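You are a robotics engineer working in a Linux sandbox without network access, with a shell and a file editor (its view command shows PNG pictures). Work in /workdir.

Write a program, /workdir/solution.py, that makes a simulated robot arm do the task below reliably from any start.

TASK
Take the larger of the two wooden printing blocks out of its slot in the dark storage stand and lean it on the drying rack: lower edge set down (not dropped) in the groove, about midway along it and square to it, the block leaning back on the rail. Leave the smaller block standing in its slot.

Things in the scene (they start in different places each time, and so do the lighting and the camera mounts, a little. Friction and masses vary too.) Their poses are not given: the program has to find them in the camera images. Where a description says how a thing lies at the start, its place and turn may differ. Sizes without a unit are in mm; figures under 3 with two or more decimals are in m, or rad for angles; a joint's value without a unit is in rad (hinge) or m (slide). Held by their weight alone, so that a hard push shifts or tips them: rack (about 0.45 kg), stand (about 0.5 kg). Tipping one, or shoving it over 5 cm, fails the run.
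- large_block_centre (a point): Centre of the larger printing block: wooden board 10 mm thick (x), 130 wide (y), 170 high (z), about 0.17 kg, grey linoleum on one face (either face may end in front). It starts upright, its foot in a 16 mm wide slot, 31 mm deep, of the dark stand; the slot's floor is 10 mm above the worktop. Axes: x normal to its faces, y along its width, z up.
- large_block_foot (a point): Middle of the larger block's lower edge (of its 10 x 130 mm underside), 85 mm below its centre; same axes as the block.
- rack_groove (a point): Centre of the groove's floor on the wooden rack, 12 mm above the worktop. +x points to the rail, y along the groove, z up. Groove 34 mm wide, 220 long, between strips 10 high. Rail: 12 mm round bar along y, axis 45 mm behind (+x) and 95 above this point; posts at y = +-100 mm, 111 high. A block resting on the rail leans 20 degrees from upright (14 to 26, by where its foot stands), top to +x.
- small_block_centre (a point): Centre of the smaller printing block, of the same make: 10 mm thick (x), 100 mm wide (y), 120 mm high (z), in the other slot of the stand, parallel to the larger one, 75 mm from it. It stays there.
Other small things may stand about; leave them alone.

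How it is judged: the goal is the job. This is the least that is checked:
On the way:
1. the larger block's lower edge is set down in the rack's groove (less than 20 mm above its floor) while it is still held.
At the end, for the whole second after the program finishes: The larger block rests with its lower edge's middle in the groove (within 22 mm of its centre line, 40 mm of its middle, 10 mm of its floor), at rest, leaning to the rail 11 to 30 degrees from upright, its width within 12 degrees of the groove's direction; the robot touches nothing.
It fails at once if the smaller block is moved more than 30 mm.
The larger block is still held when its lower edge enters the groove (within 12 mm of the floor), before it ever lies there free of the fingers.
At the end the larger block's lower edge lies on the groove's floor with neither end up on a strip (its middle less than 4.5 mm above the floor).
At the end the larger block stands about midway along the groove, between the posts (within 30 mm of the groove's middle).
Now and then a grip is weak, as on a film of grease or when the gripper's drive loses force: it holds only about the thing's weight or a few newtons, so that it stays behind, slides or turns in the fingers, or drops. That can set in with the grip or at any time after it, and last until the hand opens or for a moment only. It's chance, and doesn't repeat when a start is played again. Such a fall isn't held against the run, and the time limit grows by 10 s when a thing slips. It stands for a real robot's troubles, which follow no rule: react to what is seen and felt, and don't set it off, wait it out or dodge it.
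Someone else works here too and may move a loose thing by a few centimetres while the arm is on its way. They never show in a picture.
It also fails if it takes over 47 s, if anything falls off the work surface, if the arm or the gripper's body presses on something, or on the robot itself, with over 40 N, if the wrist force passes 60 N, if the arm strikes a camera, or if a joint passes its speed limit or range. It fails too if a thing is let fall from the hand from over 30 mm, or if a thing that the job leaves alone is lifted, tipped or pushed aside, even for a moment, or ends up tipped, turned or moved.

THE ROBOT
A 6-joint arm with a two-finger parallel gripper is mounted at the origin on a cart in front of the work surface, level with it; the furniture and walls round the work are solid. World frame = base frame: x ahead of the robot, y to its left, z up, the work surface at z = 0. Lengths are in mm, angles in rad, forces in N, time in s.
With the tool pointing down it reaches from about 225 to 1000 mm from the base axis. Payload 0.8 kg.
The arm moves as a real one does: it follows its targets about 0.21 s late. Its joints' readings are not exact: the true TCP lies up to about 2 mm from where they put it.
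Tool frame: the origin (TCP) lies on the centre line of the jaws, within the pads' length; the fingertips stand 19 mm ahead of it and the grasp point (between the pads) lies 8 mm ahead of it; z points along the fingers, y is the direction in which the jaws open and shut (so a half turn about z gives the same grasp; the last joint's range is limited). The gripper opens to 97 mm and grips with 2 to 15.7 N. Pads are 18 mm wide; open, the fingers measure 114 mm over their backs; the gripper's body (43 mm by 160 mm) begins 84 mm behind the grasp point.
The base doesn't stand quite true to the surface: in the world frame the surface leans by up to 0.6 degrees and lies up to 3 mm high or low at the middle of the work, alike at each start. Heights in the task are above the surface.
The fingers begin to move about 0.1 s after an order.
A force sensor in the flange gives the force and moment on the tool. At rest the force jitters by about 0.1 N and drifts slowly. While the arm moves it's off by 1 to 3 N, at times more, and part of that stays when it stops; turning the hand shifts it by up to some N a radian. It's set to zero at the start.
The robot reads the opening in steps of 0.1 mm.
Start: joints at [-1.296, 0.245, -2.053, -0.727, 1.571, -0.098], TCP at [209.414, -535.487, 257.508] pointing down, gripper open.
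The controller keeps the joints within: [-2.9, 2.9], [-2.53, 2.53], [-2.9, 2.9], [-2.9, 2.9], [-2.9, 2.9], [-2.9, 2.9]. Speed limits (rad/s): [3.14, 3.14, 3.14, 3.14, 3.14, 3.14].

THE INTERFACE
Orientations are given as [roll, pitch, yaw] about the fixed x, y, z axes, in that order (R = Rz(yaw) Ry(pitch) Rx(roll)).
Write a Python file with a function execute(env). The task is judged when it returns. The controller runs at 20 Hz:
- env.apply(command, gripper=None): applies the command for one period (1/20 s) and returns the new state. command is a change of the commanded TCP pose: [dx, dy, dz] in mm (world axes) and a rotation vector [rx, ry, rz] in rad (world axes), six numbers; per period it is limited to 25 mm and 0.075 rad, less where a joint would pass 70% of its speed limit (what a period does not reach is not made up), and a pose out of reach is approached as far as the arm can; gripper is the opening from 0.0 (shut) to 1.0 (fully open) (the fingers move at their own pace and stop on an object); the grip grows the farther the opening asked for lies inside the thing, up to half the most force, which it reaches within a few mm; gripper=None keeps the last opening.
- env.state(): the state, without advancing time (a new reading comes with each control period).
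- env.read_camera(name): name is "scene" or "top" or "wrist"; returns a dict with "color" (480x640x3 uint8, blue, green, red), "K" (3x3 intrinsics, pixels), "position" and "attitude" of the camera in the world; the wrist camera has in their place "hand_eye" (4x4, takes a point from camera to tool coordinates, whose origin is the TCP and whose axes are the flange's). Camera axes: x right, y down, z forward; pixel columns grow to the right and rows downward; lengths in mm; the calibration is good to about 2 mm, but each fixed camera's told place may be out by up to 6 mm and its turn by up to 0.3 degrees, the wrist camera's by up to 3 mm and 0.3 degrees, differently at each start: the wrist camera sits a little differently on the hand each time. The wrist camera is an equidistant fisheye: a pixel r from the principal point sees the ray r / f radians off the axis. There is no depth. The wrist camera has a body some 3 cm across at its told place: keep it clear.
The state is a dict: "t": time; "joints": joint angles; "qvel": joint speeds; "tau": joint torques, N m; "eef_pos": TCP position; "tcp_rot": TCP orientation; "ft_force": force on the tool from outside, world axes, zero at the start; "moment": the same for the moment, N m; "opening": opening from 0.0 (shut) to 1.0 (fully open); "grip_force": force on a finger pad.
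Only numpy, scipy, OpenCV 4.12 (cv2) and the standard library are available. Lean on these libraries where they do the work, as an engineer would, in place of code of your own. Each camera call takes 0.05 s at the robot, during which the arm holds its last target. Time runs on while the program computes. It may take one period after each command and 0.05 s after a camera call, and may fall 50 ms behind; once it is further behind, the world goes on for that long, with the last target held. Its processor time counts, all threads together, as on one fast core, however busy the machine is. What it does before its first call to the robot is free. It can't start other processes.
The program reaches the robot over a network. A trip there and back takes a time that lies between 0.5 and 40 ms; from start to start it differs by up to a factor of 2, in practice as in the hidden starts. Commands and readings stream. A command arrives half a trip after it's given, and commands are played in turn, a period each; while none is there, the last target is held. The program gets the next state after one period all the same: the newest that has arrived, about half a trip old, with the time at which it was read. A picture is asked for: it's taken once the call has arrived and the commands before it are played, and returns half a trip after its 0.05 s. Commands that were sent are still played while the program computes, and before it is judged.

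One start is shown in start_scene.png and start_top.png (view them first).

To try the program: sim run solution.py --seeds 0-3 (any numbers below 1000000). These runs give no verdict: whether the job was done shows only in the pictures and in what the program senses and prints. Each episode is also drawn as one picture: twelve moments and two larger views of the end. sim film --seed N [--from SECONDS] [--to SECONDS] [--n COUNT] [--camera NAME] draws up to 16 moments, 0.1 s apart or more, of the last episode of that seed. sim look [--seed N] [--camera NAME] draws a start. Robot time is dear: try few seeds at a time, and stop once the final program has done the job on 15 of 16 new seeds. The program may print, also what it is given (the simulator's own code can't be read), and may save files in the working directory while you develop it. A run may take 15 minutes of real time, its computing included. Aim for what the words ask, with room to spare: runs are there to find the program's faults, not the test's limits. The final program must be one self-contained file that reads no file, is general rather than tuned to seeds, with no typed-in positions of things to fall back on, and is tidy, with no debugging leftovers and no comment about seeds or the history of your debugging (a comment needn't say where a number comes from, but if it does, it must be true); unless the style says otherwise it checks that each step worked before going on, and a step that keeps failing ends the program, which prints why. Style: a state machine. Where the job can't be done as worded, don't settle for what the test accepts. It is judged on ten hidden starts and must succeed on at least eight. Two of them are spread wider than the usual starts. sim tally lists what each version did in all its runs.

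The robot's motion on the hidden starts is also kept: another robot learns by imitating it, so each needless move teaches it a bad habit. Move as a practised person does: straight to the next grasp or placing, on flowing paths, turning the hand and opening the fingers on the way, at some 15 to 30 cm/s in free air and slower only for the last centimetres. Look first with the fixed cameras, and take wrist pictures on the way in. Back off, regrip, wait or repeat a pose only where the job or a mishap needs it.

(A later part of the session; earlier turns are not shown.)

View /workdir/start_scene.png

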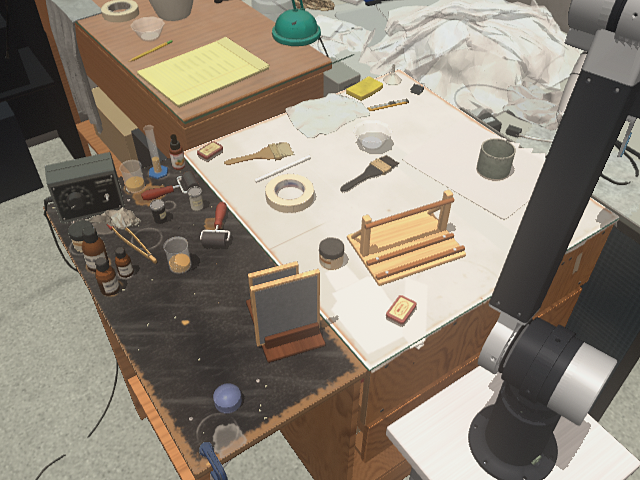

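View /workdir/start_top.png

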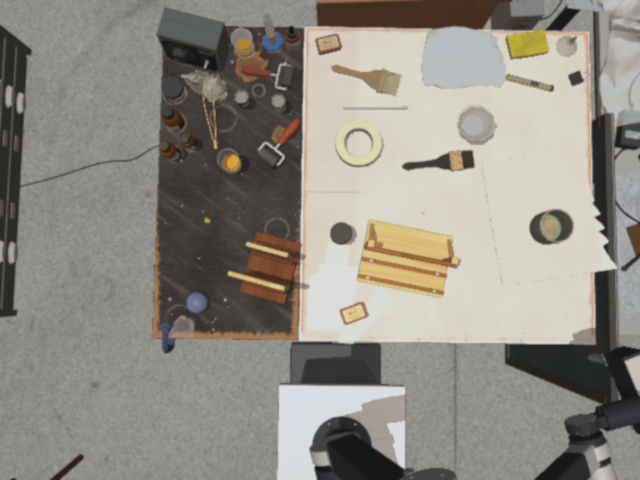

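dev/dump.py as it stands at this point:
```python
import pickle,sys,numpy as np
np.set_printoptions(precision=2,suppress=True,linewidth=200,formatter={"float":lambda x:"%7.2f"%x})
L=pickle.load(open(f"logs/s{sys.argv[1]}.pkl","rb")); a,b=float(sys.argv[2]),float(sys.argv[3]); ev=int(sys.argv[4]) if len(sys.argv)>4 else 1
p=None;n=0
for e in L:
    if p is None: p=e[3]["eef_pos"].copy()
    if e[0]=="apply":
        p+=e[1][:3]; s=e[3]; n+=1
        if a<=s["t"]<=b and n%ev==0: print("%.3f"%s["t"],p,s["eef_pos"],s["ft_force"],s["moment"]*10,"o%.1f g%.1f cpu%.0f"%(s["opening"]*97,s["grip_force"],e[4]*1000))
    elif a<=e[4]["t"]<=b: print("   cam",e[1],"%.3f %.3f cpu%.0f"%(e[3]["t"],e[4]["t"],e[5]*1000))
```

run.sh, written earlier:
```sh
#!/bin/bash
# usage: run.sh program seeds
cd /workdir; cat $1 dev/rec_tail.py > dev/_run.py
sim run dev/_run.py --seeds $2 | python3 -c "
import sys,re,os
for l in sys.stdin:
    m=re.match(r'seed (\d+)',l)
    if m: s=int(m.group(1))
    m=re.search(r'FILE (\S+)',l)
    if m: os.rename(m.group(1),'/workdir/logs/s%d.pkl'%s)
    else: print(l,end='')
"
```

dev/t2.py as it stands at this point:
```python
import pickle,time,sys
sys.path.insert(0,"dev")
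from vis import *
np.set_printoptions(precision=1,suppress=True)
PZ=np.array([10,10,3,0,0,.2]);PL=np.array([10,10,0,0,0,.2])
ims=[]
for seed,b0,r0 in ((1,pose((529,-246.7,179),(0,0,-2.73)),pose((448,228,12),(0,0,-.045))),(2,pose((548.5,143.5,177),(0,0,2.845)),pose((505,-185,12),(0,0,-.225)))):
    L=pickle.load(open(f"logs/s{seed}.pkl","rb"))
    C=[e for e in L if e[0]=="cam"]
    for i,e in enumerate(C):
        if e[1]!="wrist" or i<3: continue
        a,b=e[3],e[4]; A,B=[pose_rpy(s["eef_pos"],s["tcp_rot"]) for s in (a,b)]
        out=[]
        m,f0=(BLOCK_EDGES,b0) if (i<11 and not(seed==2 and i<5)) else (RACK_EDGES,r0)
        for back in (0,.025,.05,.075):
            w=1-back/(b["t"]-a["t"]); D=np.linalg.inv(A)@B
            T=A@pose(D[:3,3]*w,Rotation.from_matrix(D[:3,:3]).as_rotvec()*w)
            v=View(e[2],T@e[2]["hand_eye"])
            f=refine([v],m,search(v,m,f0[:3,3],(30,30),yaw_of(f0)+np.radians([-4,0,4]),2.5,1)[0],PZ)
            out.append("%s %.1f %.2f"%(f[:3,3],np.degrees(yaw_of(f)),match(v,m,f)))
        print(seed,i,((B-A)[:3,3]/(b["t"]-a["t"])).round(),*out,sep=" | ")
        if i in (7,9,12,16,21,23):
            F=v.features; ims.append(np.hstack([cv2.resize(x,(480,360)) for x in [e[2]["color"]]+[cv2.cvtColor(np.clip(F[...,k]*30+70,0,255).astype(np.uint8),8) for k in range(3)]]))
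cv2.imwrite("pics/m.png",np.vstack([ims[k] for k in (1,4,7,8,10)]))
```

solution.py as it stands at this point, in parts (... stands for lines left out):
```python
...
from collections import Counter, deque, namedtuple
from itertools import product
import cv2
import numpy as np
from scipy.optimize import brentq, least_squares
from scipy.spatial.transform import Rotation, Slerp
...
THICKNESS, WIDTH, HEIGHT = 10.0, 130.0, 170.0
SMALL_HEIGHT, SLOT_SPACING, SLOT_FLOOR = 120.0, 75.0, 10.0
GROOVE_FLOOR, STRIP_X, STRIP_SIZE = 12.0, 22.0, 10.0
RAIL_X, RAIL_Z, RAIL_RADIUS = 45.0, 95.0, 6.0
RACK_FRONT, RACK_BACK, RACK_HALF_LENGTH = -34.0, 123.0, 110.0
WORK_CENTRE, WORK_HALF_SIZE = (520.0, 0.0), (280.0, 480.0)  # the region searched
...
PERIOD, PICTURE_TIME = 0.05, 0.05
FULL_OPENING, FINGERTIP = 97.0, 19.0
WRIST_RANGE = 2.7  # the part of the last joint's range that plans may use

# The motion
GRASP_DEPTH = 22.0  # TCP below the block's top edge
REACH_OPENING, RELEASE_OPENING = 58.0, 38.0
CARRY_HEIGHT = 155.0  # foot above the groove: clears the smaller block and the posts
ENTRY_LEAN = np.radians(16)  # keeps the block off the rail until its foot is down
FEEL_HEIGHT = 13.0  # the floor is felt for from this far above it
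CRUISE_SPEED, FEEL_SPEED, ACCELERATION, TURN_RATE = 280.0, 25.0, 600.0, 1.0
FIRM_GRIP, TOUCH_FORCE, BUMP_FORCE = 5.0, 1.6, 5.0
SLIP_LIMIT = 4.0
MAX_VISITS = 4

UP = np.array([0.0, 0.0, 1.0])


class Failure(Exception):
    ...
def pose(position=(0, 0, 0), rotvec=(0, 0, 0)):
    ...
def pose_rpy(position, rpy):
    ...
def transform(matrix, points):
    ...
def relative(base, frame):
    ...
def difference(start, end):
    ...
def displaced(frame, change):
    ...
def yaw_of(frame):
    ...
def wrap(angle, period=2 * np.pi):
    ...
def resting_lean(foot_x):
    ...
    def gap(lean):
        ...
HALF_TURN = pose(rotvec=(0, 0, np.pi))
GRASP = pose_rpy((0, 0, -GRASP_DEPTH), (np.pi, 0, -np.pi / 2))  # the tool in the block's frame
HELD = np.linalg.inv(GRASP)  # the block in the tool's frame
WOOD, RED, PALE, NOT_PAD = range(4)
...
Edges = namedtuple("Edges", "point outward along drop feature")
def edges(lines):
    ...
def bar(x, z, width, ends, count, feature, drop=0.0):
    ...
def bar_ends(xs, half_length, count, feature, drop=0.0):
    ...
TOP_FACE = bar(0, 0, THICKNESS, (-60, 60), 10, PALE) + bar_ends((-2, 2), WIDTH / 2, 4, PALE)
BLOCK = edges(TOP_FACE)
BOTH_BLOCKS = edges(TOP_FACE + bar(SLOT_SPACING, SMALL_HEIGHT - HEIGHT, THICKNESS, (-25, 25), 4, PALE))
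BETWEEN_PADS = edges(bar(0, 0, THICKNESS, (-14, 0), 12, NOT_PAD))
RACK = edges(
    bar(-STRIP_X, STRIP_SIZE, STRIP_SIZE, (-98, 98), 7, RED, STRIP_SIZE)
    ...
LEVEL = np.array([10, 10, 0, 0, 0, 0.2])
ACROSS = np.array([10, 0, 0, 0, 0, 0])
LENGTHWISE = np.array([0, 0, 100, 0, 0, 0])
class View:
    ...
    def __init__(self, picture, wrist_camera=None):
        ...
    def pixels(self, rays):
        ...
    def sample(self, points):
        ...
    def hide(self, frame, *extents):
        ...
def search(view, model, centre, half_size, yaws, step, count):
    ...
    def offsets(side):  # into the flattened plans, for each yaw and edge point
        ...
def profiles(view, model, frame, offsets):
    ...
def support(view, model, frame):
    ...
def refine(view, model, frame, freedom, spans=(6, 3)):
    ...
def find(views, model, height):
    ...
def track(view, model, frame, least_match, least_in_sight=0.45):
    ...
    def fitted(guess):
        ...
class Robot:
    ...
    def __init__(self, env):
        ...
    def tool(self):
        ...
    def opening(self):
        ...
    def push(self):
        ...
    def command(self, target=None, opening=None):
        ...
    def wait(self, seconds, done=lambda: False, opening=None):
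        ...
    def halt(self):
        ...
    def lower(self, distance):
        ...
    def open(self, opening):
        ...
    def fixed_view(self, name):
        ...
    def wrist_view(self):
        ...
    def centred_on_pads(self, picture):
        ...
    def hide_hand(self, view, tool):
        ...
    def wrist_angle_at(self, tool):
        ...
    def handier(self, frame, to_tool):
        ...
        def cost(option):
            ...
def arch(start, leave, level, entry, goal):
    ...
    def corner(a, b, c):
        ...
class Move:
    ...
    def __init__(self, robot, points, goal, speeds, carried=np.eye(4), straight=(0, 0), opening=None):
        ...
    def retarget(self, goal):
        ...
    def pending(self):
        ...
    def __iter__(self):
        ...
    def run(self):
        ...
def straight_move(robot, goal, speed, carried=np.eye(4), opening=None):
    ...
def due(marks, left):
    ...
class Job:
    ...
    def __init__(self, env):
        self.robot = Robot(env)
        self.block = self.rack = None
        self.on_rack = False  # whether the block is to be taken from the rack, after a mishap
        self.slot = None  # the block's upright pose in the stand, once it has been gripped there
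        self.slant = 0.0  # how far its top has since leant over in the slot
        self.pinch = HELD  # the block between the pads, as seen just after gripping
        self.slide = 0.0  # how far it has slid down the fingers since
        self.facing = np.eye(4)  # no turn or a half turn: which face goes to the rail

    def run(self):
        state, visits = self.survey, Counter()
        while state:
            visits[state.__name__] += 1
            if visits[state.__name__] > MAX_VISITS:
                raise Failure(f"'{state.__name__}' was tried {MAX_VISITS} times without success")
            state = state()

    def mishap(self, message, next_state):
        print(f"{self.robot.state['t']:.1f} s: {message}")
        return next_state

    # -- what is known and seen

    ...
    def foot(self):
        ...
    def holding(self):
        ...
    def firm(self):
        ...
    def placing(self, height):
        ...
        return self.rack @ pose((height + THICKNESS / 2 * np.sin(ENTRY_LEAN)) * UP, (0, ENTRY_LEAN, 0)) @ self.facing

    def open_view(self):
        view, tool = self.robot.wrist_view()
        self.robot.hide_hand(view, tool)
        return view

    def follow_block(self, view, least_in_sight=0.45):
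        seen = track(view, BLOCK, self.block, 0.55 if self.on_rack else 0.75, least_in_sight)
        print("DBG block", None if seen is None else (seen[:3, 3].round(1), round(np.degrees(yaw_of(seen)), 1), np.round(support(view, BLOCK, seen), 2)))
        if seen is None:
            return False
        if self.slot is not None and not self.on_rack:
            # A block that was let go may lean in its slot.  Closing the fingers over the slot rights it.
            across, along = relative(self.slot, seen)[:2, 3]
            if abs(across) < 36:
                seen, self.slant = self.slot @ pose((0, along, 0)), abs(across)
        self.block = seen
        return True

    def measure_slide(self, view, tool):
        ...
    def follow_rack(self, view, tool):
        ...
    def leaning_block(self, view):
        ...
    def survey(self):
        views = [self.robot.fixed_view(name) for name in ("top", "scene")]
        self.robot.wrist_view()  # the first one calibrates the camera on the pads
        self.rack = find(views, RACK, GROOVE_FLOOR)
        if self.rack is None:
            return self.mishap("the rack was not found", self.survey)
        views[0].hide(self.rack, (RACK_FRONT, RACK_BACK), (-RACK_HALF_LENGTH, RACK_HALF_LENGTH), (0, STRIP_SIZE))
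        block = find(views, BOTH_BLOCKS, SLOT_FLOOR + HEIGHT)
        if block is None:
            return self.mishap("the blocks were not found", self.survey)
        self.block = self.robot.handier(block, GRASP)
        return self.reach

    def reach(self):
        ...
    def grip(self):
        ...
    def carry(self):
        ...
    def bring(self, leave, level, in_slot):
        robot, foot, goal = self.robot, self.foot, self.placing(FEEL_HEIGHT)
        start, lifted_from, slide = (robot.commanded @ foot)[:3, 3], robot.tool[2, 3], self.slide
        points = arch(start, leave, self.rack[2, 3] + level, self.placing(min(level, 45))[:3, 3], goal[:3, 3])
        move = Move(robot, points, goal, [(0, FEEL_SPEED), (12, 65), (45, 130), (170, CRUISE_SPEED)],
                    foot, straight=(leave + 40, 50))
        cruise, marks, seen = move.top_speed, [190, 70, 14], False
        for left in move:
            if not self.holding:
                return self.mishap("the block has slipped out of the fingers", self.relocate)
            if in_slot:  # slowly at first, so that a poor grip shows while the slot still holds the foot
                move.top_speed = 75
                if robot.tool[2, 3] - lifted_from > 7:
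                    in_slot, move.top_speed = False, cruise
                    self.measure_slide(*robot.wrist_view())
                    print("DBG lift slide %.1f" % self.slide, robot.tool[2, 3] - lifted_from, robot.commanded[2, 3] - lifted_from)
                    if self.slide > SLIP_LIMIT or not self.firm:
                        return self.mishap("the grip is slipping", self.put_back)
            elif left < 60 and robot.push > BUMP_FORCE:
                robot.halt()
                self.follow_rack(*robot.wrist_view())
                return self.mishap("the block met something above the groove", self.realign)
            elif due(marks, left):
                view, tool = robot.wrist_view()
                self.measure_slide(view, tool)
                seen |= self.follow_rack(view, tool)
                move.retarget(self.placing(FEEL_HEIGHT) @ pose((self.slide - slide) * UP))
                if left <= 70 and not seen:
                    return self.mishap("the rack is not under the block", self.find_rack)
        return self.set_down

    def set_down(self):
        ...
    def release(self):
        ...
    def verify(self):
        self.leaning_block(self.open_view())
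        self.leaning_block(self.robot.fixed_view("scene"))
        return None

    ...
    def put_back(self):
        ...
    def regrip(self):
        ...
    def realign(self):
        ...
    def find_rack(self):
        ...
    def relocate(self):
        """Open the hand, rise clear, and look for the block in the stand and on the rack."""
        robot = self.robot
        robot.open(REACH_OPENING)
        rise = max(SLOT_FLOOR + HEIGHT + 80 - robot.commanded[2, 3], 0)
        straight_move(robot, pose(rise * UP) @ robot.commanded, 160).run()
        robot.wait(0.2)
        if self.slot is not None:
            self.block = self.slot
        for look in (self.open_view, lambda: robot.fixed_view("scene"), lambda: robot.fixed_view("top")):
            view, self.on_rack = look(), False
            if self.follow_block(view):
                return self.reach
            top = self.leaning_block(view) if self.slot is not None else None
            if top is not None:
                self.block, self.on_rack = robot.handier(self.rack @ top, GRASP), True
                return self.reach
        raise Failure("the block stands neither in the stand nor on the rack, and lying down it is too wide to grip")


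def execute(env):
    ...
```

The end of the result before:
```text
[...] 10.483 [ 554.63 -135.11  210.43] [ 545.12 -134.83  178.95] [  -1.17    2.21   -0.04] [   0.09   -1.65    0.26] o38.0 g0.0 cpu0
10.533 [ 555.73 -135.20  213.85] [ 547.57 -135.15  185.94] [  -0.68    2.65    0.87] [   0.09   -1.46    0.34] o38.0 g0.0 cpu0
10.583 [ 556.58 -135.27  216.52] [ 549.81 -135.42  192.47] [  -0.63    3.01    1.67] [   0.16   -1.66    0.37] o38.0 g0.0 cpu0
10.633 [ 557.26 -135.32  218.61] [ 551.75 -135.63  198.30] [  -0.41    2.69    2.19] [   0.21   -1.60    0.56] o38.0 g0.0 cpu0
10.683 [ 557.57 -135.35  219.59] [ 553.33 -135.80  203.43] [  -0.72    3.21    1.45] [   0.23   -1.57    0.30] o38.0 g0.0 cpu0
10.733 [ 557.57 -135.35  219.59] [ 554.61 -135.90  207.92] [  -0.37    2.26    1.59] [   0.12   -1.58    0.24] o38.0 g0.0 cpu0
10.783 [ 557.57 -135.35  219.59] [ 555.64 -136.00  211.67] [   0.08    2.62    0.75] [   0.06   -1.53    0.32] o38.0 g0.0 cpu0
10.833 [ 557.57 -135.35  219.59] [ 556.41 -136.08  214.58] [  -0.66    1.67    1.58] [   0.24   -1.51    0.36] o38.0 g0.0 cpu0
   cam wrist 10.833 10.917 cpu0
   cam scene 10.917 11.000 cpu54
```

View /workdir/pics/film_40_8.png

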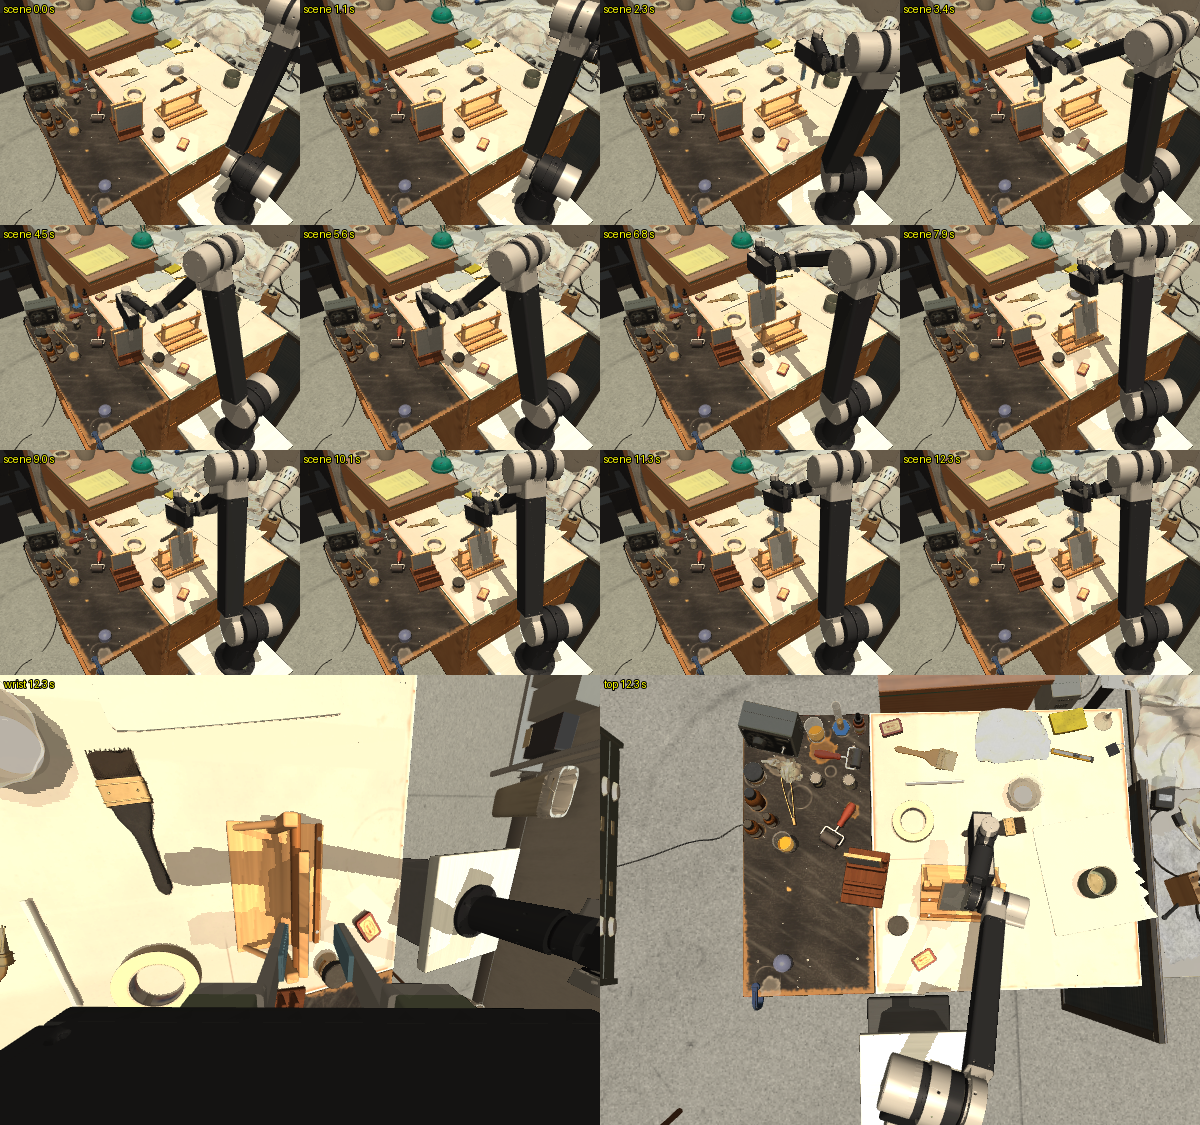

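```bash
cd /workdir; python3 - <<'E'
s=open("solution.py").read()
def rep(a,b):
    global s
    assert s.count(a)==1,a
    s=s.replace(a,b)
rep("280.0, 25.0, 600.0","280.0, 20.0, 600.0")
rep("SLIP_LIMIT = 4.0","SLIP_LIMIT = 5.5")
rep("FEEL_HEIGHT = 13.0","FEEL_HEIGHT = 12.0")
rep("[190, 70, 14]","[180, 70, 16, 0]")
rep('''                    return self.mishap("the rack is not under the block", self.find_rack)
''','''                    return self.mishap("the rack is not under the block", self.find_rack)
                if left == 0:
                    return self.set_down if move.pending < 4 else self.mishap("the rack has moved", self.realign)
''')
rep('''        self.leaning_block(self.open_view())
        self.leaning_block(self.robot.fixed_view("scene"))
        return None
''','''        for view in self.views():
            top = self.leaning_block(view)
            if top is not None and abs(top[1, 3]) < 25 and abs(yaw_of(top)) < np.radians(8):
                return self.report("the block leans on the rack", None)
        return self.report("the block is not seen leaning midway along the rail", self.relocate)
''')
rep('''    def follow_block(self''','''    def views(self):
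        """The cameras in turn; a picture is only taken when it is needed."""
        yield self.open_view()
        yield from map(self.robot.fixed_view, ("scene", "top"))

    def follow_block(self''')
rep('''        for look in (self.open_view, lambda: robot.fixed_view("scene"), lambda: robot.fixed_view("top")):
            view, self.on_rack = look(), False
''','''        self.on_rack = False
        for view in self.views():
''')
s=s.replace("self.mishap(","self.report(").replace("def mishap(","def report(")
open("solution.py","w").write(s)
E
dev/run.sh solution.py 10-21 | sed 's/np.float64//g; s/array//g' | grep -v drawn
```

```text
seed 10: ran (12.96 s, 0.29 s of it while the program computed)
  peaks (forces smoothed over 0.04 s; joint_speed as a share of its limit): {'wrist_N': 13.07, 'joint_speed': 0.32}
  printed:
    DBG block (([490.1, 176.1, 180. ]), (-11.1), ([1., 1.]))
    DBG block (([490. , 174.1, 180. ]), (-11.1), ([0.97, 1.  ]))
    DBG block (([490.2, 176.9, 180. ]), (-11.2), ([0.86, 0.86]))
    DBG lift slide 3.4 19.368748631514023 33.280044228381
    DBG rack (([ 464.6, -255. ,   12. ]), (9.0), ([0.64, 0.87])) slide 3.5
    DBG rack (([ 464.4, -255.3,   12. ]), (8.9), ([0.51, 0.78])) slide 3.5
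    DBG rack (([ 464. , -255.4,   12. ]), (9.1), ([0.5 , 0.65])) slide 3.4
    DBG rack (([ 464.5, -255.2,   12. ]), (8.7), ([0.5 , 0.63])) slide 3.4
    DBG rack (([ 464.1, -255. ,   12. ]), (8.6), ([0.47, 0.58])) slide 3.4
    DBG down True [ 1.1 -2.1  1.9] 10.0
    DBG lean (([ 4.9, -5.3,  0.8]), ([0.76, 1.  ]))
    11.6 s: the block leans on the rack
seed 11: ran (16.43 s, 0.58 s of it while the program computed)
  peaks (forces smoothed over 0.04 s; joint_speed as a share of its limit): {'wrist_N': 13.14, 'joint_speed': 0.33}
  printed:
    DBG block (([585.6, 231.7, 180. ]), (-21.0), ([1., 1.]))
    DBG block (([584.9, 230.6, 180. ]), (-21.0), ([0.95, 1.  ]))
    DBG block (([584.8, 230.1, 180. ]), (-20.9), ([0.96, 1.  ]))
    DBG lift slide 12.8 19.28053225485249 33.30087076274879
    6.3 s: the grip is slipping
    DBG block (([581.7, 231.3, 180. ]), (-21.4), ([0.62, 0.64]))
    DBG lift slide 0.0 19.335059347751695 31.58231189169973
    DBG rack (([ 361. , -216.4,   12. ]), (-11.4), ([0.66, 0.87])) slide 0.1
    DBG rack (([ 364.1, -213.2,   12. ]), (-11.4), ([0.53, 0.78])) slide 0.0
    DBG rack (([ 364.6, -212. ,   12. ]), (-11.5), ([0.53, 0.69])) slide 0.2
    DBG rack (([ 365. , -212.5,   12. ]), (-11.5), ([0.52, 0.66])) slide 0.4
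    DBG rack (([ 365.1, -212.1,   12. ]), (-11.9), ([0.46, 0.55])) slide 0.4
    DBG down True [ 0.6 -1.1  2.4] 13.3
    DBG lean (([0.9, 0.6, 0. ]), ([0.67, 1.  ]))
    15.0 s: the block leans on the rack
seed 12: ran (12.12 s, 0.41 s of it while the program computed)
  peaks (forces smoothed over 0.04 s; joint_speed as a share of its limit): {'wrist_N': 13.78, 'joint_speed': 0.27}
  printed:
    DBG block None
    DBG block (([ 507.4, -131.8,  180. ]), (13.1), ([0.99, 1.  ]))
    DBG block (([ 507.1, -131.6,  180. ]), (12.8), ([0.96, 1.  ]))
    DBG lift slide 0.4 14.353242762277063 29.476080397869453
    DBG rack None slide 0.4
    DBG rack (([447.5, 280. ,  12. ]), (-11.4), ([0.49, 0.73])) slide 0.2
    DBG rack (([448.2, 280.8,  12. ]), (-12.3), ([0.52, 0.67])) slide 0.2
    DBG rack (([447.6, 280.6,  12. ]), (-12.3), ([0.53, 0.66])) slide 0.3
    DBG rack (([447.7, 280.9,  12. ]), (-12.4), ([0.43, 0.55])) slide 0.3
    DBG down True [ 2.3  0.3 -2.1] 9.0
    DBG lean (([ 5.3, -0.2,  0. ]), ([0.87, 1.  ]))
    10.7 s: the block leans on the rack
seed 13: ran (12.22 s, 0.37 s of it while the program computed)
  peaks (forces smoothed over 0.04 s; joint_speed as a share of its limit): {'wrist_N': 11.93, 'joint_speed': 0.31}; upsets: ['rack was moved 32 mm at 6.6 s']
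  printed:
    DBG block None
    DBG block (([ 470.5, -178.7,  180. ]), (15.9), ([0.93, 1.  ]))
    DBG block (([ 470.2, -178.3,  180. ]), (15.3), ([0.89, 1.  ]))
    DBG lift slide 0.3 15.64746543490628 29.518651263836773
    DBG rack None slide 0.1
    DBG rack (([412.3, 209.1,  12. ]), (-15.2), ([0.61, 0.73])) slide 0.4
    DBG rack (([411.4, 208.5,  12. ]), (-14.7), ([0.52, 0.7 ])) slide 0.3
    DBG rack (([411.8, 208.5,  12. ]), (-15.2), ([0.52, 0.66])) slide 0.3
    DBG rack (([411.5, 208.7,  12. ]), (-15.4), ([0.4 , 0.55])) slide 0.3
    DBG down True [ 1.3 -0.3 -1.7] 9.2
    DBG lean (([ 5.7, -2.7,  0. ]), ([0.8, 1. ]))
    10.8 s: the block leans on the rack
seed 14: ran (12.22 s, 0.47 s of it while the program computed)
  peaks (forces smoothed over 0.04 s; joint_speed as a share of its limit): {'wrist_N': 2.5, 'joint_speed': 0.25}
  printed:
    DBG block None
    DBG block (([ 412.1, -167.3,  180. ]), (20.4), ([0.91, 1.  ]))
    DBG block (([ 411.7, -166.9,  180. ]), (20.2), ([0.81, 1.  ]))
    DBG lift slide 5.4 15.878330350014465 29.531715384693882
    DBG rack (([525.8, 307.6,  12. ]), (5.7), ([0.92, 0.98])) slide 7.2
    DBG rack (([525.7, 307.1,  12. ]), (5.9), ([0.61, 0.84])) slide 7.7
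    DBG rack (([525.3, 308.1,  12. ]), (5.5), ([0.52, 0.67])) slide 7.7
    DBG rack (([525.5, 307.7,  12. ]), (5.3), ([0.53, 0.66])) slide 8.1
    DBG rack (([525.5, 307.2,  12. ]), (5.3), ([0.41, 0.53])) slide 8.1
    DBG down True [ 0.9  0.7 -3.7] 9.1
    DBG lean None
    DBG lean (([-4.8,  1.8, -2.1]), ([0.63, 1.  ]))
    10.8 s: the block leans on the rack
seed 15: ran (12.89 s, 0.43 s of it while the program computed)
  peaks (forces smoothed over 0.04 s; joint_speed as a share of its limit): {'wrist_N': 12.63, 'joint_speed': 0.34}
  printed:
    DBG block (([447.5, 232.3, 180. ]), (-12.5), ([1., 1.]))
    DBG block (([446.8, 230.2, 180. ]), (-12.7), ([1., 1.]))
    DBG block (([445.9, 229.6, 180. ]), (-12.8), ([1., 1.]))
    DBG lift slide 3.4 19.143228777117372 33.165713742646375
    DBG rack (([ 432. , -129.3,   12. ]), (-4.8), ([0.76, 0.78])) slide 3.4
    DBG rack (([ 433.1, -125.7,   12. ]), (-5.3), ([0.58, 0.83])) slide 3.3
    DBG rack (([ 432.5, -125.2,   12. ]), (-5.3), ([0.51, 0.65])) slide 3.1
    DBG rack (([ 433.3, -124.8,   12. ]), (-5.6), ([0.48, 0.62])) slide 3.3
    DBG rack (([ 432.7, -124.4,   12. ]), (-5.8), ([0.5, 0.6])) slide 3.3
    DBG down True [ 1.4 -2.   1.4] 9.8
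    DBG lean (([ 4.8, -1.6,  0. ]), ([0.76, 1.  ]))
    11.5 s: the block leans on the rack
seed 16: ran (12.25 s, 0.49 s of it while the program computed)
  peaks (forces smoothed over 0.04 s; joint_speed as a share of its limit): {'wrist_N': 12.89, 'joint_speed': 0.54}; upsets: ['rack was moved 20 mm at 6.7 s']
  printed:
    DBG block (([ 351.8, -265.7,  180. ]), (-35.0), ([0.82, 1.  ]))
    DBG block (([ 351. , -267.1,  180. ]), (-34.7), ([0.91, 1.  ]))
    DBG block (([ 351.1, -266.5,  180. ]), (-34.8), ([0.88, 1.  ]))
    DBG lift slide 0.0 14.780193575794044 29.420112738182553
    DBG rack (([396.7, 285.9,  12. ]), (9.6), ([0.62, 0.63])) slide 0.0
    DBG rack (([415.1, 280.3,  12. ]), (9.6), ([0.85, 0.94])) slide 0.0
    DBG rack (([415. , 281.1,  12. ]), (9.5), ([0.51, 0.67])) slide 0.0
    DBG rack (([415.9, 281.2,  12. ]), (9.2), ([0.51, 0.66])) slide 0.1
    DBG rack (([415.7, 281.3,  12. ]), (8.9), ([0.47, 0.57])) slide 0.1
    DBG down True [ 1.  -0.7 -2.3] 9.1
    DBG lean (([-0.4, -3. ,  0. ]), ([0.74, 1.  ]))
    10.9 s: the block leans on the rack
seed 17: ran (12.85 s, 0.39 s of it while the program computed)
  peaks (forces smoothed over 0.04 s; joint_speed as a share of its limit): {'wrist_N': 12.63, 'joint_speed': 0.3}
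  printed:
    DBG block (([450.1, 203.6, 180. ]), (2.1), ([0.93, 1.  ]))
    DBG block (([449.9, 204.3, 180. ]), (2.1), ([1., 1.]))
    DBG block (([449.7, 204.4, 180. ]), (2.0), ([0.97, 1.  ]))
    DBG lift slide 0.9 14.694429850645747 29.492593730116
    DBG rack (([ 467.4, -213.9,   12. ]), (2.5), ([0.75, 0.78])) slide 1.4
    DBG rack (([ 468.2, -213.4,   12. ]), (2.4), ([0.56, 0.85])) slide 1.5
    DBG rack (([ 467.8, -212.9,   12. ]), (2.4), ([0.5 , 0.66])) slide 1.5
    DBG rack (([ 468.6, -212.6,   12. ]), (2.0), ([0.5 , 0.66])) slide 1.5
    DBG rack (([ 468.3, -211.9,   12. ]), (1.6), ([0.42, 0.55])) slide 1.5
    DBG down True [ 0.9 -2.4  3.7] 9.8
    DBG lean (([ 5.6, -0.9,  0. ]), ([0.82, 1.  ]))
    11.4 s: the block leans on the rack
seed 18: ran (12.06 s, 0.33 s of it while the program computed)
  peaks (forces smoothed over 0.04 s; joint_speed as a share of its limit): {'wrist_N': 13.6, 'joint_speed': 0.26}; upsets: ['rack was moved 35 mm at 7.0 s']
  printed:
    DBG block None
    DBG block (([ 548.8, -136.2,  180. ]), (0.6), ([0.99, 1.  ]))
    DBG block (([ 548. , -134.6,  180. ]), (0.3), ([0.88, 1.  ]))
    DBG lift slide 0.0 14.169952331091963 29.508954273518356
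    DBG rack None slide 0.0
    DBG rack (([398.4, 175.2,  12. ]), (1.4), ([0.48, 0.69])) slide 0.0
    DBG rack (([429. , 191.1,  12. ]), (1.6), ([0.66, 0.8 ])) slide 0.0
    DBG rack (([429.7, 191.5,  12. ]), (0.9), ([0.48, 0.65])) slide 0.0
    DBG rack (([429.4, 191.7,  12. ]), (0.9), ([0.42, 0.56])) slide 0.0
    DBG down True [ 1.6 -1.  -1.2] 9.0
    DBG lean (([ 4.6, -1.1,  0. ]), ([0.76, 1.  ]))
    10.8 s: the block leans on the rack
seed 19: ran (12.05 s, 0.42 s of it while the program computed)
  peaks (forces smoothed over 0.04 s; joint_speed as a share of its limit): {'wrist_N': 11.9, 'joint_speed': 0.32}
  printed:
    DBG block (([ 511.5, -175.4,  180. ]), (-11.4), ([0.95, 1.  ]))
    DBG block (([ 510.5, -177.3,  180. ]), (-11.6), ([0.92, 1.  ]))
    DBG block (([ 509.3, -176.7,  180. ]), (-11.8), ([0.9, 1. ]))
    DBG lift slide 0.0 14.388996441188482 29.528334627218925
    DBG rack None slide 0.6
    DBG rack (([441.3, 222.8,  12. ]), (0.7), ([0.46, 0.74])) slide 0.7
    DBG rack (([440.8, 221.3,  12. ]), (0.4), ([0.47, 0.67])) slide 0.7
    DBG rack (([440.4, 221.8,  12. ]), (0.3), ([0.46, 0.66])) slide 0.7
    DBG rack (([440.6, 220.2,  12. ]), (-0.1), ([0.39, 0.57])) slide 0.7
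    DBG down True [ 1.8  1.6 -2.3] 8.9
    DBG lean None
    DBG lean (([-5.5,  0.5, -2. ]), ([0.67, 1.  ]))
    10.7 s: the block leans on the rack
seed 20: ran (11.89 s, 0.3 s of it while the program computed)
  peaks (forces smoothed over 0.04 s; joint_speed as a share of its limit): {'wrist_N': 13.41, 'joint_speed': 0.34}; upsets: ['rack was moved 26 mm at 6.4 s']
  printed:
    DBG block (([ 475.6, -162.6,  180. ]), (-12.2), ([0.87, 1.  ]))
    DBG block (([ 475.8, -163.9,  180. ]), (-12.1), ([0.93, 1.  ]))
    DBG block (([ 475.7, -162.2,  180. ]), (-12.5), ([0.98, 1.  ]))
    DBG lift slide 0.0 19.16450009602849 33.2023128838635
    DBG rack (([427.5, 189.2,  12. ]), (13.3), ([0.45, 0.47])) slide 0.1
    DBG rack (([405.6, 204. ,  12. ]), (12.7), ([0.37, 0.6 ])) slide 0.0
    DBG rack (([404.9, 203.2,  12. ]), (13.2), ([0.49, 0.67])) slide 0.0
    DBG rack (([405.5, 203.7,  12. ]), (12.7), ([0.49, 0.66])) slide 0.0
    DBG rack (([405.2, 203.1,  12. ]), (12.5), ([0.41, 0.55])) slide 0.0
    DBG down True [ 1.5 -0.3 -1.3] 8.8
    DBG lean (([-0.9, -0.9,  0. ]), ([0.79, 1.  ]))
    10.5 s: the block leans on the rack
seed 21: ran (13.12 s, 0.42 s of it while the program computed)
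  peaks (forces smoothed over 0.04 s; joint_speed as a share of its limit): {'wrist_N': 10.38, 'joint_speed': 0.29}
  printed:
    DBG block (([582. , 254.7, 180. ]), (-7.6), ([1., 1.]))
    DBG block (([581.6, 254.4, 180. ]), (-7.7), ([1., 1.]))
    DBG block (([581.9, 255. , 180. ]), (-7.8), ([0.86, 0.86]))
    DBG lift slide 0.6 18.406380165320428 33.27857854417482
    DBG rack (([435.3, -91.9,  12. ]), (-11.7), ([0.53, 0.74])) slide 1.3
    DBG rack (([435.1, -92. ,  12. ]), (-12.0), ([0.52, 0.78])) slide 1.0
    DBG rack (([435.5, -92.3,  12. ]), (-11.9), ([0.51, 0.67])) slide 1.0
    DBG rack (([435.9, -92.3,  12. ]), (-12.1), ([0.51, 0.66])) slide 1.3
    DBG rack (([435.3, -92.1,  12. ]), (-12.2), ([0.45, 0.53])) slide 1.3
    DBG down True [ 2.3 -0.9  2.6] 10.1
    DBG lean (([ -1.7, -22.8,   0.4]), ([0.66, 1.  ]))
    11.8 s: the block leans on the rack
12 run
```

```bash
cd /workdir; cat > dev/t7.py <<'E'
import pickle,sys
sys.path.insert(0,".")
from solution import *
np.set_printoptions(precision=1,suppress=True,linewidth=200)
for seed in range(4,22):
    L=pickle.load(open(f"logs/s{seed}.pkl","rb"))
    C=[(i,e) for i,e in enumerate(L) if e[0]=="cam" and e[1]=="wrist"]
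    class E:
        def state(s): return C[0][1][3]
    he=Robot(E()).centred_on_pads(C[0][1][2])
    H=[(i,e) for i,e in C if e[4]["opening"]<.13][:4]
    out=[]
    for i,e in H:
        v=View(e[2],he); r=[]
        for side in (0,1):
            m=edges([bar(0,0,10,(-14,0),12,NOT_PAD)[side]]); r.append(relative(HELD,refine(v,m,HELD,ACROSS,(4,2)))[0,3])
        out.append("%5.2f %5.2f o%.1f"%(*r,e[4]["opening"]*97))
    A=[e[3] for e in L[H[0][0]-2:H[1][0]+4] if e[0]=="apply"]
    print(seed,*out,sep=" | "); 
    if seed in(9,10,11,14,15,17): print("    fz",np.array([a["ft_force"][2] for a in A]),"\n    g ",np.array([a["grip_force"] for a in A]))
E
python3 dev/t7.py; python3 dev/dump.py 14 8.2 10 | cut -c1-140;  python3 dev/dump.py 11 6 9 2| cut -c1-140
```

```text
4 |  0.36 -0.46 o10.0 |  0.35 -0.42 o10.0 |  0.37 -0.44 o10.0 |  0.28 -0.47 o10.0
5 |  0.14 -0.46 o10.0 |  0.12 -0.46 o10.0 |  0.10 -0.48 o10.0 |  0.08 -0.47 o10.0
6 |  0.10 -0.39 o10.0 |  0.01 -0.37 o10.0 |  0.12 -0.39 o10.0 |  0.07 -0.38 o10.0
7 |  0.11 -0.26 o10.0 | -0.01 -0.32 o10.0 |  0.10 -0.28 o10.0 |  0.08 -0.27 o10.0
8 |  0.39 -0.15 o10.0 |  0.30 -0.10 o10.0 |  0.40 -0.15 o10.0 |  0.38 -0.13 o10.0
9 | -0.18 -0.70 o10.0 | -0.28 -0.67 o10.0 | -0.36 -1.20 o10.0 | -0.12 -1.01 o10.0
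    fz [-0.5 -0.4  0.5  0.5  0.4  0.   2.9  0.2 -3.6 -3.7 -3.7 -2.7 -3.1 -2.5 -3. ] 
    g  [0.  7.9 7.8 7.8 7.9 7.8 7.9 7.8 7.8 7.8 7.8 7.8 7.9 7.9 7.9]
10 |  0.38 -0.42 o10.0 |  0.38 -0.42 o10.0 |  0.39 -0.42 o10.0 |  0.41 -0.41 o10.0
    fz [-1.   0.6  1.6  1.7  1.8  1.8  6.5  0.8 -1.9 -2.6 -2.4 -2.4 -1.1 -1.1 -2. ] 
    g  [2.3 7.8 7.8 7.8 7.8 7.8 7.9 7.9 7.9 8.  7.9 7.8 7.8 7.8 7.8]
11 |  0.72  0.04 o10.0 |  1.94  0.11 o10.0 |  0.60  0.11 o10.0 |  0.44  0.04 o10.0
    fz [ 0.6  0.9  0.9  0.9  1.   0.9  1.2 -0.  -0.6  0.2 -0.1 -0.2 -0.4  0.1  1.5] 
    g  [0.  7.8 6.1 3.5 3.3 3.3 3.3 3.3 3.4 3.3 3.3 3.3 3.3 3.3 3.3]
12 | -0.25 -0.51 o10.0 | -0.27 -0.53 o10.0 | -0.26 -0.54 o10.0 | -0.29 -0.54 o10.0
13 |  0.09 -0.19 o10.0 |  0.09 -0.18 o10.0 |  0.09 -0.24 o10.0 |  0.10 -0.18 o10.0
14 | -1.00 -1.25 o10.0 | -0.33 -1.25 o10.0 | -0.11 -1.33 o10.0 | -0.07 -1.34 o10.0
    fz [-0.2 -0.5  1.4  1.2  1.3  2.3  1.3 -2.3 -2.7 -3.6 -2.5 -1.1 -1.9 -2.7] 
    g  [0.  7.9 7.8 7.8 7.8 7.8 7.8 7.9 7.8 7.8 7.8 7.8 7.9 7.9]
15 |  0.07 -0.64 o10.0 |  0.05 -0.63 o10.0 |  0.02 -0.56 o10.0 |  0.02 -0.73 o10.0
    fz [ 0.5  2.1  3.1  3.4  3.1  3.4  7.   1.7 -2.  -2.1 -2.1 -1.8 -0.3 -1.4 -1.1] 
    g  [3.7 7.8 7.8 7.8 7.8 7.8 7.9 7.8 7.9 7.9 7.9 7.8 7.8 7.8 7.8]
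16 | -0.14 -0.40 o10.0 | -0.13 -0.44 o10.0 | -0.28 -1.03 o10.0 | -0.16 -0.59 o10.0
17 |  0.18 -0.34 o10.0 |  0.10 -0.34 o10.0 |  0.17 -0.36 o10.0 |  0.15 -0.34 o10.0
    fz [-1.   1.2  2.1  2.4  2.4  2.8  7.7  0.8 -2.  -2.1 -3.2 -1.1 -0.5 -1.5] 
    g  [3.  7.8 7.8 7.8 7.8 7.8 7.9 7.9 8.  8.  7.9 7.8 7.8 7.8]
18 | -0.02 -0.12 o10.0 | -0.15 -0.14 o10.0 | -0.03 -0.12 o10.0 | -0.04 -0.12 o10.0
19 |  1.46  1.02 o10.0 |  1.23  0.95 o10.0 |  1.30  0.99 o10.0 |  1.39  1.00 o10.0
20 |  0.01 -0.17 o10.0 | -0.00 -0.19 o10.0 | -0.00 -0.21 o10.0 | -0.02 -0.26 o10.0
21 |  0.52 -0.16 o10.0 |  0.41 -0.19 o10.0 |  0.48 -0.14 o10.0 |  0.46 -0.20 o10.0
8.200 [ 568.01  312.18  168.06] [ 568.30  311.79  173.64] [   0.10    1.19   -1.31] [   0.25   -2.43    0.32] o10.0 g7.9 cpu0
8.250 [ 568.01  312.18  167.06] [ 568.25  311.77  172.60] [  -0.29    0.29   -1.81] [   0.19   -2.38    0.14] o10.0 g7.9 cpu0
8.300 [ 568.01  312.18  166.06] [ 568.22  311.77  171.56] [  -0.67    0.39   -0.87] [   0.30   -2.43    0.16] o10.0 g7.9 cpu0
8.350 [ 568.01  312.18  165.06] [ 568.19  311.76  170.52] [  -1.16    0.86   -0.55] [   0.28   -2.25    0.45] o10.0 g7.9 cpu0
8.400 [ 568.01  312.18  164.06] [ 568.18  311.75  169.48] [  -0.85    0.22   -0.77] [   0.21   -2.39    0.19] o10.0 g7.9 cpu0
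8.450 [ 568.01  312.18  163.06] [ 568.16  311.75  168.45] [  -1.05    0.49   -0.90] [   0.32   -2.46    0.22] o10.0 g7.9 cpu0
8.500 [ 568.01  312.18  162.06] [ 568.16  311.75  167.44] [  -0.35    0.65   -0.66] [   0.20   -2.27    0.13] o10.0 g7.9 cpu0
8.550 [ 568.01  312.18  161.06] [ 568.16  311.75  166.44] [  -0.21    0.24   -1.62] [   0.17   -2.43    0.21] o10.0 g7.9 cpu0
8.600 [ 568.01  312.18  160.06] [ 568.16  311.74  165.43] [  -0.47    0.34   -1.15] [   0.28   -2.51    0.16] o10.0 g7.9 cpu0
8.650 [ 568.01  312.18  159.06] [ 568.15  311.74  164.42] [  -0.72    0.37   -1.13] [   0.31   -2.25    0.15] o10.0 g7.9 cpu0
8.700 [ 568.01  312.18  158.06] [ 568.15  311.74  163.42] [  -0.32    0.37   -0.66] [   0.22   -2.66    0.17] o10.0 g7.9 cpu0
8.750 [ 568.01  312.18  157.06] [ 568.15  311.74  162.43] [  -0.30    0.39   -1.15] [   0.40   -2.34    0.00] o10.0 g7.9 cpu0
8.800 [ 568.01  312.18  156.06] [ 568.15  311.74  161.42] [  -0.19    0.48   -1.18] [   0.42   -2.32    0.22] o10.0 g7.9 cpu0
8.850 [ 568.01  312.18  155.06] [ 568.19  311.85  160.51] [  -0.87    0.87   -0.12] [   0.70   -1.12   -0.08] o10.0 g7.9 cpu1
8.900 [ 568.01  312.18  154.06] [ 568.35  311.97  159.75] [  -0.82    0.51    0.22] [   0.53   -0.80   -0.17] o10.0 g7.9 cpu0
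8.950 [ 568.01  312.18  153.06] [ 568.70  312.10  159.16] [  -0.29    0.98    1.80] [  -0.15    0.69    0.11] o10.0 g7.9 cpu0
9.000 [ 568.01  312.18  159.16] [ 568.88  312.18  158.48] [  -0.38    0.12    1.78] [  -0.26    1.00    0.07] o10.0 g7.9 cpu0
   cam wrist 9.000 9.083 cpu0
9.133 [ 568.35  312.21  159.06] [ 568.53  312.05  157.07] [  -0.14    0.28    1.89] [   0.40    0.82   -0.43] o10.0 g7.9 cpu81
9.183 [ 569.28  312.29  158.79] [ 568.52  312.05  157.07] [  -0.44    0.26    1.97] [   0.11    0.70   -0.01] o10.0 g7.8 cpu0
9.233 [ 570.62  312.42  158.38] [ 568.12  311.90  156.91] [  -0.27   -0.05    2.29] [   0.36    0.40   -0.23] o10.0 g7.9 cpu0
9.283 [ 572.11  312.56  157.92] [ 567.44  311.57  156.63] [   0.18    0.75    2.81] [   0.54   -2.54    0.00] o10.0 g7.9 cpu0
9.333 [ 573.45  312.68  157.49] [ 566.25  311.09  156.17] [  -0.17    0.38    0.90] [   0.67   -2.25    0.02] o10.0 g7.9 cpu0
9.383 [ 574.37  312.77  157.18] [ 565.45  310.99  156.10] [  -1.14    0.03   -2.25] [  -0.07   -1.79    0.04] o10.0 g7.9 cpu0
9.433 [ 574.70  312.80  157.07] [ 566.10  311.62  156.34] [  -0.45   -0.28   -1.53] [   0.26   -2.19   -0.05] o10.0 g7.9 cpu0
9.483 [ 574.70  312.80  157.07] [ 567.67  312.64  156.78] [  -0.51    0.70   -0.89] [   0.28   -2.50    0.19] o10.0 g7.9 cpu0
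9.533 [ 574.70  312.80  157.07] [ 569.33  313.64  157.14] [  -0.24    0.98   -1.72] [   0.34   -2.52    0.29] o10.0 g7.9 cpu0
9.583 [ 574.70  312.80  157.07] [ 570.61  314.42  157.32] [  -1.11    0.54   -1.34] [   0.43   -2.75   -0.01] o10.0 g7.9 cpu0
9.633 [ 574.70  312.80  157.07] [ 571.55  314.64  157.36] [  -0.49    0.65   -0.96] [   0.34   -2.65    0.33] o10.0 g7.9 cpu0
9.683 [ 574.70  312.80  157.07] [ 572.32  314.49  157.44] [  -0.59    0.29    0.02] [   0.56   -1.78    0.06] o11.0 g0.1 cpu0
9.733 [ 574.70  312.80  157.07] [ 573.08  314.26  157.73] [  -0.83    0.37    0.63] [   0.28   -1.68    0.24] o16.1 g0.0 cpu0
9.783 [ 574.70  312.80  157.07] [ 573.62  313.91  157.96] [  -1.43    0.24   -0.42] [   0.26   -1.57    0.28] o22.5 g0.0 cpu0
9.833 [ 574.70  312.80  157.07] [ 573.98  313.56  158.06] [  -0.77    0.31   -0.39] [   0.18   -1.45    0.14] o29.7 g0.0 cpu1
9.883 [ 575.18  312.84  158.49] [ 574.22  313.23  158.09] [  -0.98    0.35   -0.52] [   0.20   -1.50    0.10] o35.1 g0.0 cpu0
9.933 [ 576.13  312.93  161.34] [ 574.38  312.95  158.05] [  -0.99    0.41   -0.42] [   0.15   -1.46    0.21] o37.0 g0.0 cpu0
9.983 [ 577.56  313.07  165.60] [ 574.50  312.72  158.14] [  -1.30    0.79   -0.22] [   0.18   -1.40    0.15] o37.6 g0.0 cpu0
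6.017 [ 584.77  230.15  181.25] [ 582.50  229.23  158.91] [  -0.94    0.40   -0.56] [  -0.35   -0.94   -0.04] o10.1 g3.4 cpu1
6.117 [ 584.77  230.15  188.75] [ 580.89  228.75  164.60] [  -1.57    0.29   -0.06] [  -0.51   -1.20   -0.10] o10.3 g3.3 cpu1
   cam wrist 6.167 6.258 cpu0
6.308 [ 584.77  230.15  178.48] [ 583.38  229.53  183.12] [  -1.86    0.62   -0.42] [   0.11    0.02   -0.27] o10.0 g3.3 cpu33
6.408 [ 584.77  230.15  176.48] [ 584.52  229.86  188.78] [  -1.10    0.49    1.46] [   0.07    0.02   -0.31] o10.0 g3.3 cpu0
6.508 [ 584.77  230.15  174.48] [ 585.80  230.22  189.16] [  -2.12    0.92    0.37] [  -0.43    0.31   -0.11] o10.0 g3.3 cpu0
6.608 [ 584.77  230.15  172.48] [ 587.34  230.68  186.33] [  -1.93    1.10    1.04] [   0.14    0.24   -0.37] o10.3 g3.3 cpu0
6.708 [ 584.77  230.15  170.48] [ 587.75  230.81  181.96] [  -0.69    0.73   -0.72] [   0.65    0.90   -0.17] o10.4 g3.3 cpu0
6.808 [ 584.77  230.15  168.48] [ 586.51  230.46  177.20] [  -1.16    1.78   -0.05] [   0.67    1.10   -0.27] o10.4 g3.3 cpu0
6.908 [ 584.77  230.15  166.48] [ 585.64  230.21  173.59] [  -0.66    0.55    1.09] [   0.50    1.14   -0.31] o10.3 g3.3 cpu0
7.008 [ 584.77  230.15  164.48] [ 585.26  230.10  170.89] [  -2.02    0.83    1.11] [   0.19    1.20   -0.31] o10.3 g3.3 cpu0
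7.108 [ 584.77  230.15  162.48] [ 585.07  230.04  168.56] [  -2.19    0.73    0.91] [   0.34    1.07    0.02] o10.3 g3.3 cpu0
7.208 [ 584.77  230.15  160.48] [ 584.95  230.00  166.38] [  -2.25    0.62    0.96] [   0.58    1.05   -0.14] o10.3 g3.3 cpu0
7.308 [ 584.77  230.15  158.48] [ 584.88  229.98  164.27] [  -1.93    0.74    0.99] [   0.12    1.03   -0.06] o10.3 g3.3 cpu0
7.408 [ 584.77  230.15  156.48] [ 584.82  230.04  162.22] [  -1.90    0.33    0.69] [   0.35    1.14   -0.17] o10.3 g3.3 cpu0
7.508 [ 584.77  230.15  156.48] [ 584.80  230.04  160.19] [  -1.90    0.74    0.86] [   0.32    1.06   -0.06] o10.3 g3.3 cpu0
7.608 [ 584.77  230.15  156.48] [ 584.79  230.01  158.48] [  -1.54    0.26    0.02] [   0.05   -0.22   -0.13] o14.3 g0.0 cpu0
7.708 [ 584.77  230.15  156.48] [ 584.79  230.00  157.67] [  -1.17    0.43    0.64] [  -0.12   -0.17   -0.21] o27.5 g0.0 cpu0
   cam wrist 7.708 7.800 cpu0
7.900 [ 584.78  230.12  158.00] [ 584.83  230.01  157.41] [  -1.27    0.31    0.27] [   0.08   -0.16   -0.10] o37.8 g0.0 cpu0
8.000 [ 584.78  230.12  158.00] [ 584.83  230.01  157.41] [  -1.33    0.23    0.65] [  -0.04   -0.11   -0.11] o38.0 g0.0 cpu0
8.100 [ 584.78  230.12  158.00] [ 584.83  230.02  157.41] [  -1.08    0.36    0.61] [  -0.05   -0.13   -0.21] o33.9 g0.0 cpu0
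8.200 [ 584.78  230.12  158.00] [ 584.80  230.00  157.39] [  -0.93    0.38    0.36] [  -0.18    0.07   -0.13] o20.6 g0.0 cpu0
8.300 [ 584.78  230.12  158.00] [ 584.55  229.96  157.19] [  -1.32    0.39    0.61] [   0.47   -0.24   -0.19] o10.0 g7.8 cpu0
   cam wrist 8.300 8.392 cpu0
8.492 [ 584.78  230.12  162.50] [ 584.48  229.94  157.17] [  -0.88    0.35    2.25] [   0.80   -0.58   -0.32] o10.0 g7.8 cpu0
8.592 [ 584.78  230.12  170.00] [ 584.25  229.92  157.14] [  -0.70    1.13    2.57] [   1.87   -2.33   -0.24] o10.0 g7.8 cpu0
8.692 [ 584.78  230.12  177.50] [ 582.60  229.32  158.42] [   0.03    0.81   -1.82] [  -0.95   -3.97   -0.27] o10.0 g7.9 cpu0
8.792 [ 584.78  230.12  185.00] [ 581.34  228.92  163.57] [  -0.16   -0.22   -1.56] [  -1.60   -4.23   -0.26] o10.1 g8.0 cpu0
   cam wrist 8.842 8.942 cpu0
8.992 [ 584.78  230.12  199.25] [ 583.27  229.58  180.61] [  -1.26   -0.31   -0.99] [  -0.02   -0.19   -0.12] o10.0 g7.8 cpu11
```

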